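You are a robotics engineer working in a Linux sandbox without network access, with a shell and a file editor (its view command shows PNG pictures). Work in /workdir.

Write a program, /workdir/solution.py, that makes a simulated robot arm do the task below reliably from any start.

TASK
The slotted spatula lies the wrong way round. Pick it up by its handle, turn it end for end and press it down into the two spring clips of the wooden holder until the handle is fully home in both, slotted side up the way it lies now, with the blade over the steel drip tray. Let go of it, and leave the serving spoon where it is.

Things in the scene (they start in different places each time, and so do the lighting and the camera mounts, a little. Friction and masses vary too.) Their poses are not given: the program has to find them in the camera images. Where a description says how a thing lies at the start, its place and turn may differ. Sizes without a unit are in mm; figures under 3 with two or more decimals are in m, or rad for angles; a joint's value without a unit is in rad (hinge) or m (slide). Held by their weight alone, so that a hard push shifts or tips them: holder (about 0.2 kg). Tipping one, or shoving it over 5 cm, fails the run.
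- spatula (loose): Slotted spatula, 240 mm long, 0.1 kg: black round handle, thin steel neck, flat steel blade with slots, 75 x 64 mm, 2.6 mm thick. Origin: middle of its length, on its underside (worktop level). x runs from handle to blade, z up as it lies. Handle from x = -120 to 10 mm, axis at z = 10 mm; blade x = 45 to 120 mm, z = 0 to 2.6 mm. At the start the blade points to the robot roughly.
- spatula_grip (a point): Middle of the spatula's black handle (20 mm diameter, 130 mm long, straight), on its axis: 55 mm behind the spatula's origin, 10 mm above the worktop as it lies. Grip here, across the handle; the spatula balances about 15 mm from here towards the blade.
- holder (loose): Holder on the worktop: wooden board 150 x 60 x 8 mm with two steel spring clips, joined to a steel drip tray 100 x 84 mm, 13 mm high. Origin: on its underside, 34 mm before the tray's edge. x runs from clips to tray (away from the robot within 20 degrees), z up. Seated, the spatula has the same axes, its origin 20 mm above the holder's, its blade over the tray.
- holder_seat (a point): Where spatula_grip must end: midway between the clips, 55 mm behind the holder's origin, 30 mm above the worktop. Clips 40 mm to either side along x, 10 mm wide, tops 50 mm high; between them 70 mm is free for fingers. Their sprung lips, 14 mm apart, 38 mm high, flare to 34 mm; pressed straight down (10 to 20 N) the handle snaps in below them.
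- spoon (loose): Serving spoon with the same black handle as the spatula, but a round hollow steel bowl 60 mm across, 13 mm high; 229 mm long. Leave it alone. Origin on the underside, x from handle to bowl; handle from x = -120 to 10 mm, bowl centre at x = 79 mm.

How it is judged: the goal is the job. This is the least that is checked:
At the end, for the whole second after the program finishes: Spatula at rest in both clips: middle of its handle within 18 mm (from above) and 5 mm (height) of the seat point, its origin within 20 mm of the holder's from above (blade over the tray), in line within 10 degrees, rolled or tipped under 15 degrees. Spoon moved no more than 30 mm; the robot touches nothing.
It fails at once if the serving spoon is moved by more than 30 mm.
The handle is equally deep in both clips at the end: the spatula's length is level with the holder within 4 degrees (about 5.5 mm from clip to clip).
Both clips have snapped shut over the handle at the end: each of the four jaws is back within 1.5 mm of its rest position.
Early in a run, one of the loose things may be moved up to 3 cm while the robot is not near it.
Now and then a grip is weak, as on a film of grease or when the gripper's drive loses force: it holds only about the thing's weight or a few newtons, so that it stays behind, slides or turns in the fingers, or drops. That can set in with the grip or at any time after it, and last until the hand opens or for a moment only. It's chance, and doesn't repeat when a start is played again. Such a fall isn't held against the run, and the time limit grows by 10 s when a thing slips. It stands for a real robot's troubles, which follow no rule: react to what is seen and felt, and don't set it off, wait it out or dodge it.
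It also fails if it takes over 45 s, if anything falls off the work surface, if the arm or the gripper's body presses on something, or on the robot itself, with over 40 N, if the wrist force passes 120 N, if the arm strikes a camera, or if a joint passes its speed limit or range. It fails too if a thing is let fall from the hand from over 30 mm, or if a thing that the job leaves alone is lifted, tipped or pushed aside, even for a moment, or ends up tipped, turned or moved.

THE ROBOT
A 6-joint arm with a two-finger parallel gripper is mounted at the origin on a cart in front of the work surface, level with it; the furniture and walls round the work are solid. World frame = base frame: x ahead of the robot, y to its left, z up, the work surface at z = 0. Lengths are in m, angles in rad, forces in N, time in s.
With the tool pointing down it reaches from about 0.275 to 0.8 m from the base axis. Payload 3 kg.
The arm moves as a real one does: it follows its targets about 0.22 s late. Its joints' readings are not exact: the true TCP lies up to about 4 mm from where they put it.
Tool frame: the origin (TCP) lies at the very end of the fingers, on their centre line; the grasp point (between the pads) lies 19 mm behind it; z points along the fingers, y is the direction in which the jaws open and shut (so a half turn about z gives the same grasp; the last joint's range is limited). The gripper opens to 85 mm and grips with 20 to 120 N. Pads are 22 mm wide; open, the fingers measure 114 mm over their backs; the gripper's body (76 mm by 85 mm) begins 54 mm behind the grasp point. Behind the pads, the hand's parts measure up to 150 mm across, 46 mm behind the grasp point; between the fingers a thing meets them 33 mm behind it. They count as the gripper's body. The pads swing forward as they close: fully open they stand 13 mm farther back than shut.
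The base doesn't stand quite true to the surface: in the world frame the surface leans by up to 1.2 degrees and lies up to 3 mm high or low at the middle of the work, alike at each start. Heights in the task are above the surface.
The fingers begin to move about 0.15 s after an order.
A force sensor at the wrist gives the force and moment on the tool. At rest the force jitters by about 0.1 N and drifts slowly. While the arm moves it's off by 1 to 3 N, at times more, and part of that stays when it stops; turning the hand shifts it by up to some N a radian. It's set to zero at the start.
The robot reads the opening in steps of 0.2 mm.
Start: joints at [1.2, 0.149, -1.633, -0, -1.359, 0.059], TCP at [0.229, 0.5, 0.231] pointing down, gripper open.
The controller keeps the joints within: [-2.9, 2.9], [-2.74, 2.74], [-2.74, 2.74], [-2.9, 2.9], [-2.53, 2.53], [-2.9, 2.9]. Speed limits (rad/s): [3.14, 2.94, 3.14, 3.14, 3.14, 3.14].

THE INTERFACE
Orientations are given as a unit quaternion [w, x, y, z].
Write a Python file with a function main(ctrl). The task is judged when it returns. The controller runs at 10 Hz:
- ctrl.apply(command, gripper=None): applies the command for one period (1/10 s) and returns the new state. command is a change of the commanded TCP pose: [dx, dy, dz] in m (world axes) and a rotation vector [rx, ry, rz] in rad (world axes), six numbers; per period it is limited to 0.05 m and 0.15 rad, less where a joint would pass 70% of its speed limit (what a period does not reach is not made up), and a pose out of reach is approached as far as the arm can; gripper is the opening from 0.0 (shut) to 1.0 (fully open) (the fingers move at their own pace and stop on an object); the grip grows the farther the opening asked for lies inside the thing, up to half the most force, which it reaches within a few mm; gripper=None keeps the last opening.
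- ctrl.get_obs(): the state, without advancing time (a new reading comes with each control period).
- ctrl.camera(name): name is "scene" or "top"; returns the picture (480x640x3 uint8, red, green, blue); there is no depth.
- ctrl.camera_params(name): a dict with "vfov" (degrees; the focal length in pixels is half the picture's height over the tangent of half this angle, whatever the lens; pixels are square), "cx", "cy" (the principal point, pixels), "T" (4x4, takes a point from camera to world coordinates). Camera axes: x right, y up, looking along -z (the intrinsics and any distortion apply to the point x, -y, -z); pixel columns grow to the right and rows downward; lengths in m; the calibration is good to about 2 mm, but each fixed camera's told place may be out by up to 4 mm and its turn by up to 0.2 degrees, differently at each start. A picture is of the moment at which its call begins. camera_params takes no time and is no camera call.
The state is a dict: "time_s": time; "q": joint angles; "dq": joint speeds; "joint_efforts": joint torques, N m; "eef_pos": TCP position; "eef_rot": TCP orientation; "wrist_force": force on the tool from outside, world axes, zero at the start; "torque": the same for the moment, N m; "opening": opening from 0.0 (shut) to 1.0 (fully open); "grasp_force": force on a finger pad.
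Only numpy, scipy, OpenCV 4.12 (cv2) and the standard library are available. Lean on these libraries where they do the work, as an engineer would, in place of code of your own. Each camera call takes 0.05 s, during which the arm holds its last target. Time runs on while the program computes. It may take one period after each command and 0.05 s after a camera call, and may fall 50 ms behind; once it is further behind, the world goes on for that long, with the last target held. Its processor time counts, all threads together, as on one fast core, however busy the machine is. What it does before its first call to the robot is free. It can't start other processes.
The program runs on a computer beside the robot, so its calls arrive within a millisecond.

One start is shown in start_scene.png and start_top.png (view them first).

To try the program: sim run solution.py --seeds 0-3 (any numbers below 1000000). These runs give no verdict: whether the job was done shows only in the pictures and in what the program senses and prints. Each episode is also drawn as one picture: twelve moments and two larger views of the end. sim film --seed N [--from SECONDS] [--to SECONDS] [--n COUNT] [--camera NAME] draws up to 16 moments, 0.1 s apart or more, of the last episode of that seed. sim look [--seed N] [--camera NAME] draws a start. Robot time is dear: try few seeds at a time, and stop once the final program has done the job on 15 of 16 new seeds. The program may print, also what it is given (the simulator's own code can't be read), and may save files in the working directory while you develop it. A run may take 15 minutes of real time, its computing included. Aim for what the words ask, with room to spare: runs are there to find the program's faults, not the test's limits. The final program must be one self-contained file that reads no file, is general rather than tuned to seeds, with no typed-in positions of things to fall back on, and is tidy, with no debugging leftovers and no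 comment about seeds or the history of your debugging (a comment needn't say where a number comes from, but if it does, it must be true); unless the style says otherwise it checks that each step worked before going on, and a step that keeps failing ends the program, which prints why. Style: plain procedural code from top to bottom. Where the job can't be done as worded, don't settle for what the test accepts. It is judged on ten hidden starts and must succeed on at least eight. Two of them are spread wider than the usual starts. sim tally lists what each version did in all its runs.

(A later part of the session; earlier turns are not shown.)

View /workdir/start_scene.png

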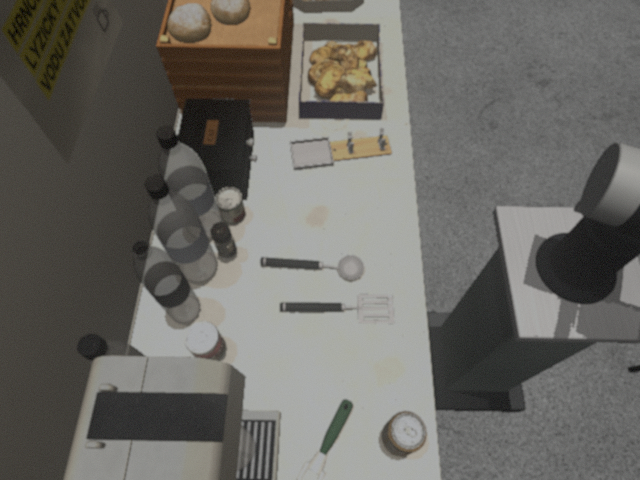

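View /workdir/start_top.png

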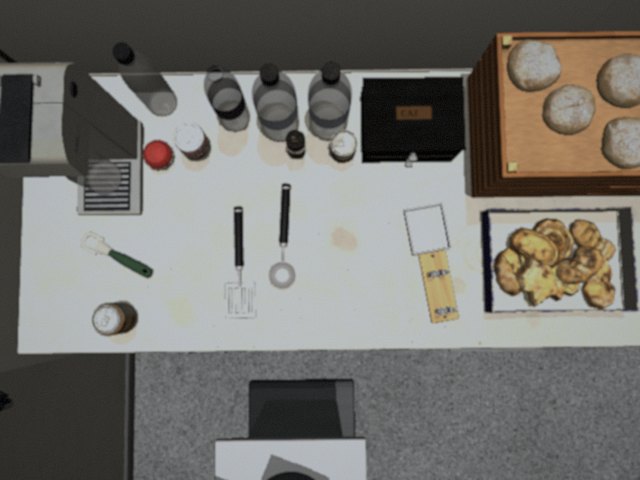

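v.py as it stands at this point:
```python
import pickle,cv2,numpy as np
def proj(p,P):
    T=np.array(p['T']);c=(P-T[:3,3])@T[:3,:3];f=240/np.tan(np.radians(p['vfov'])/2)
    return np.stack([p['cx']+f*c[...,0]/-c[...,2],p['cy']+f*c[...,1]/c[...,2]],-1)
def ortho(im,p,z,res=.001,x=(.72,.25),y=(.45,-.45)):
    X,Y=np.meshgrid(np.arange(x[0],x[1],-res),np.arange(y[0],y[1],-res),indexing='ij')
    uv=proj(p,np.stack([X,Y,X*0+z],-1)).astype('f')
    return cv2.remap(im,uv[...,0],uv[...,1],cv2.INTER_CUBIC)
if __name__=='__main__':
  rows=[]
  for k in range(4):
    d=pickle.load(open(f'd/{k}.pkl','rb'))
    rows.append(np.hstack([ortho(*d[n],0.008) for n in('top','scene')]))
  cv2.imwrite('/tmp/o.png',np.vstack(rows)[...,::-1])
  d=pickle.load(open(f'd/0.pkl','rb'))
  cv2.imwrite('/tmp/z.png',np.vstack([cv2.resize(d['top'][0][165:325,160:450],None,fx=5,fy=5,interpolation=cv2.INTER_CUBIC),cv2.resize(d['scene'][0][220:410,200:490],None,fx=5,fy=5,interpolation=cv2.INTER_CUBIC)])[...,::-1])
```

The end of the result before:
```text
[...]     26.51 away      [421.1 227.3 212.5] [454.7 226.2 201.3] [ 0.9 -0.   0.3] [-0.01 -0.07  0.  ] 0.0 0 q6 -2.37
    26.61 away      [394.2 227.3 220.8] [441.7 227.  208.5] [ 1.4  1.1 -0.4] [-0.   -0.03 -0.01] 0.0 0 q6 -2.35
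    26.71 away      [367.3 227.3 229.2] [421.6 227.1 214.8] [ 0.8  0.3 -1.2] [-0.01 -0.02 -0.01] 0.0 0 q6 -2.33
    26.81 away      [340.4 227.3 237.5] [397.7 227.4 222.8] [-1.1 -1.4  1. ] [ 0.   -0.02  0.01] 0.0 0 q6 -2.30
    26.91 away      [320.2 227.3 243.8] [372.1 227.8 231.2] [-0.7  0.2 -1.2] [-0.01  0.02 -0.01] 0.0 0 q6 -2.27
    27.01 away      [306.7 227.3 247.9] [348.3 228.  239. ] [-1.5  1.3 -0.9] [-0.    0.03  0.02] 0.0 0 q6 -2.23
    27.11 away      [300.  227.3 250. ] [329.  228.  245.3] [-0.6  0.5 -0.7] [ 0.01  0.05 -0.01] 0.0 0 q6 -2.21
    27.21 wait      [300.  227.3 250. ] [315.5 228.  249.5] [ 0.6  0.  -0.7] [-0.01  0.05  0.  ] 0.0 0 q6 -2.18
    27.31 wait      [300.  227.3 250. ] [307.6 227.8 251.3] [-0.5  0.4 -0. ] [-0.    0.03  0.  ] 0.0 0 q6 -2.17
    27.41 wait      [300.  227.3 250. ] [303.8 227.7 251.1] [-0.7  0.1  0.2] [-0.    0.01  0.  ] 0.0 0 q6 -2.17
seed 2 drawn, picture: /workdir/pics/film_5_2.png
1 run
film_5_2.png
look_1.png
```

View /workdir/pics/film_5_2.png

```bash
cd /workdir; cat > show.py <<'E'
import pickle,cv2,numpy as np,sys
from v import proj
LOG,IM=pickle.load(open(sys.argv[1],'rb'))[:2]
tags=sys.argv[2:] or list(IM)
rows=[]
for t in tags:
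    ims,o=IM[t];r=[]
    for n in('top','scene'):
        im,p=ims[n];u,v=proj(p,o['eef_pos'])
        c=cv2.resize(cv2.getRectSubPix(im,(200,200),(u,v)),None,fx=2.3,fy=2.3,interpolation=cv2.INTER_CUBIC)
        cv2.circle(c,(230,230),2,(255,0,0),-1);cv2.putText(c,t,(5,20),0,.7,(255,0,0),2);r.append(c)
    rows.append(np.hstack(r))
if len(rows)%2: rows.append(rows[0]*0)
cv2.imwrite('/tmp/s.png',np.vstack([np.hstack(rows[i:i+2]) for i in range(0,len(rows),2)])[...,::-1])
E
python3 show.py exp_-63.pkl standoff pre closed lifted mid high hover end
```

View /tmp/s.png

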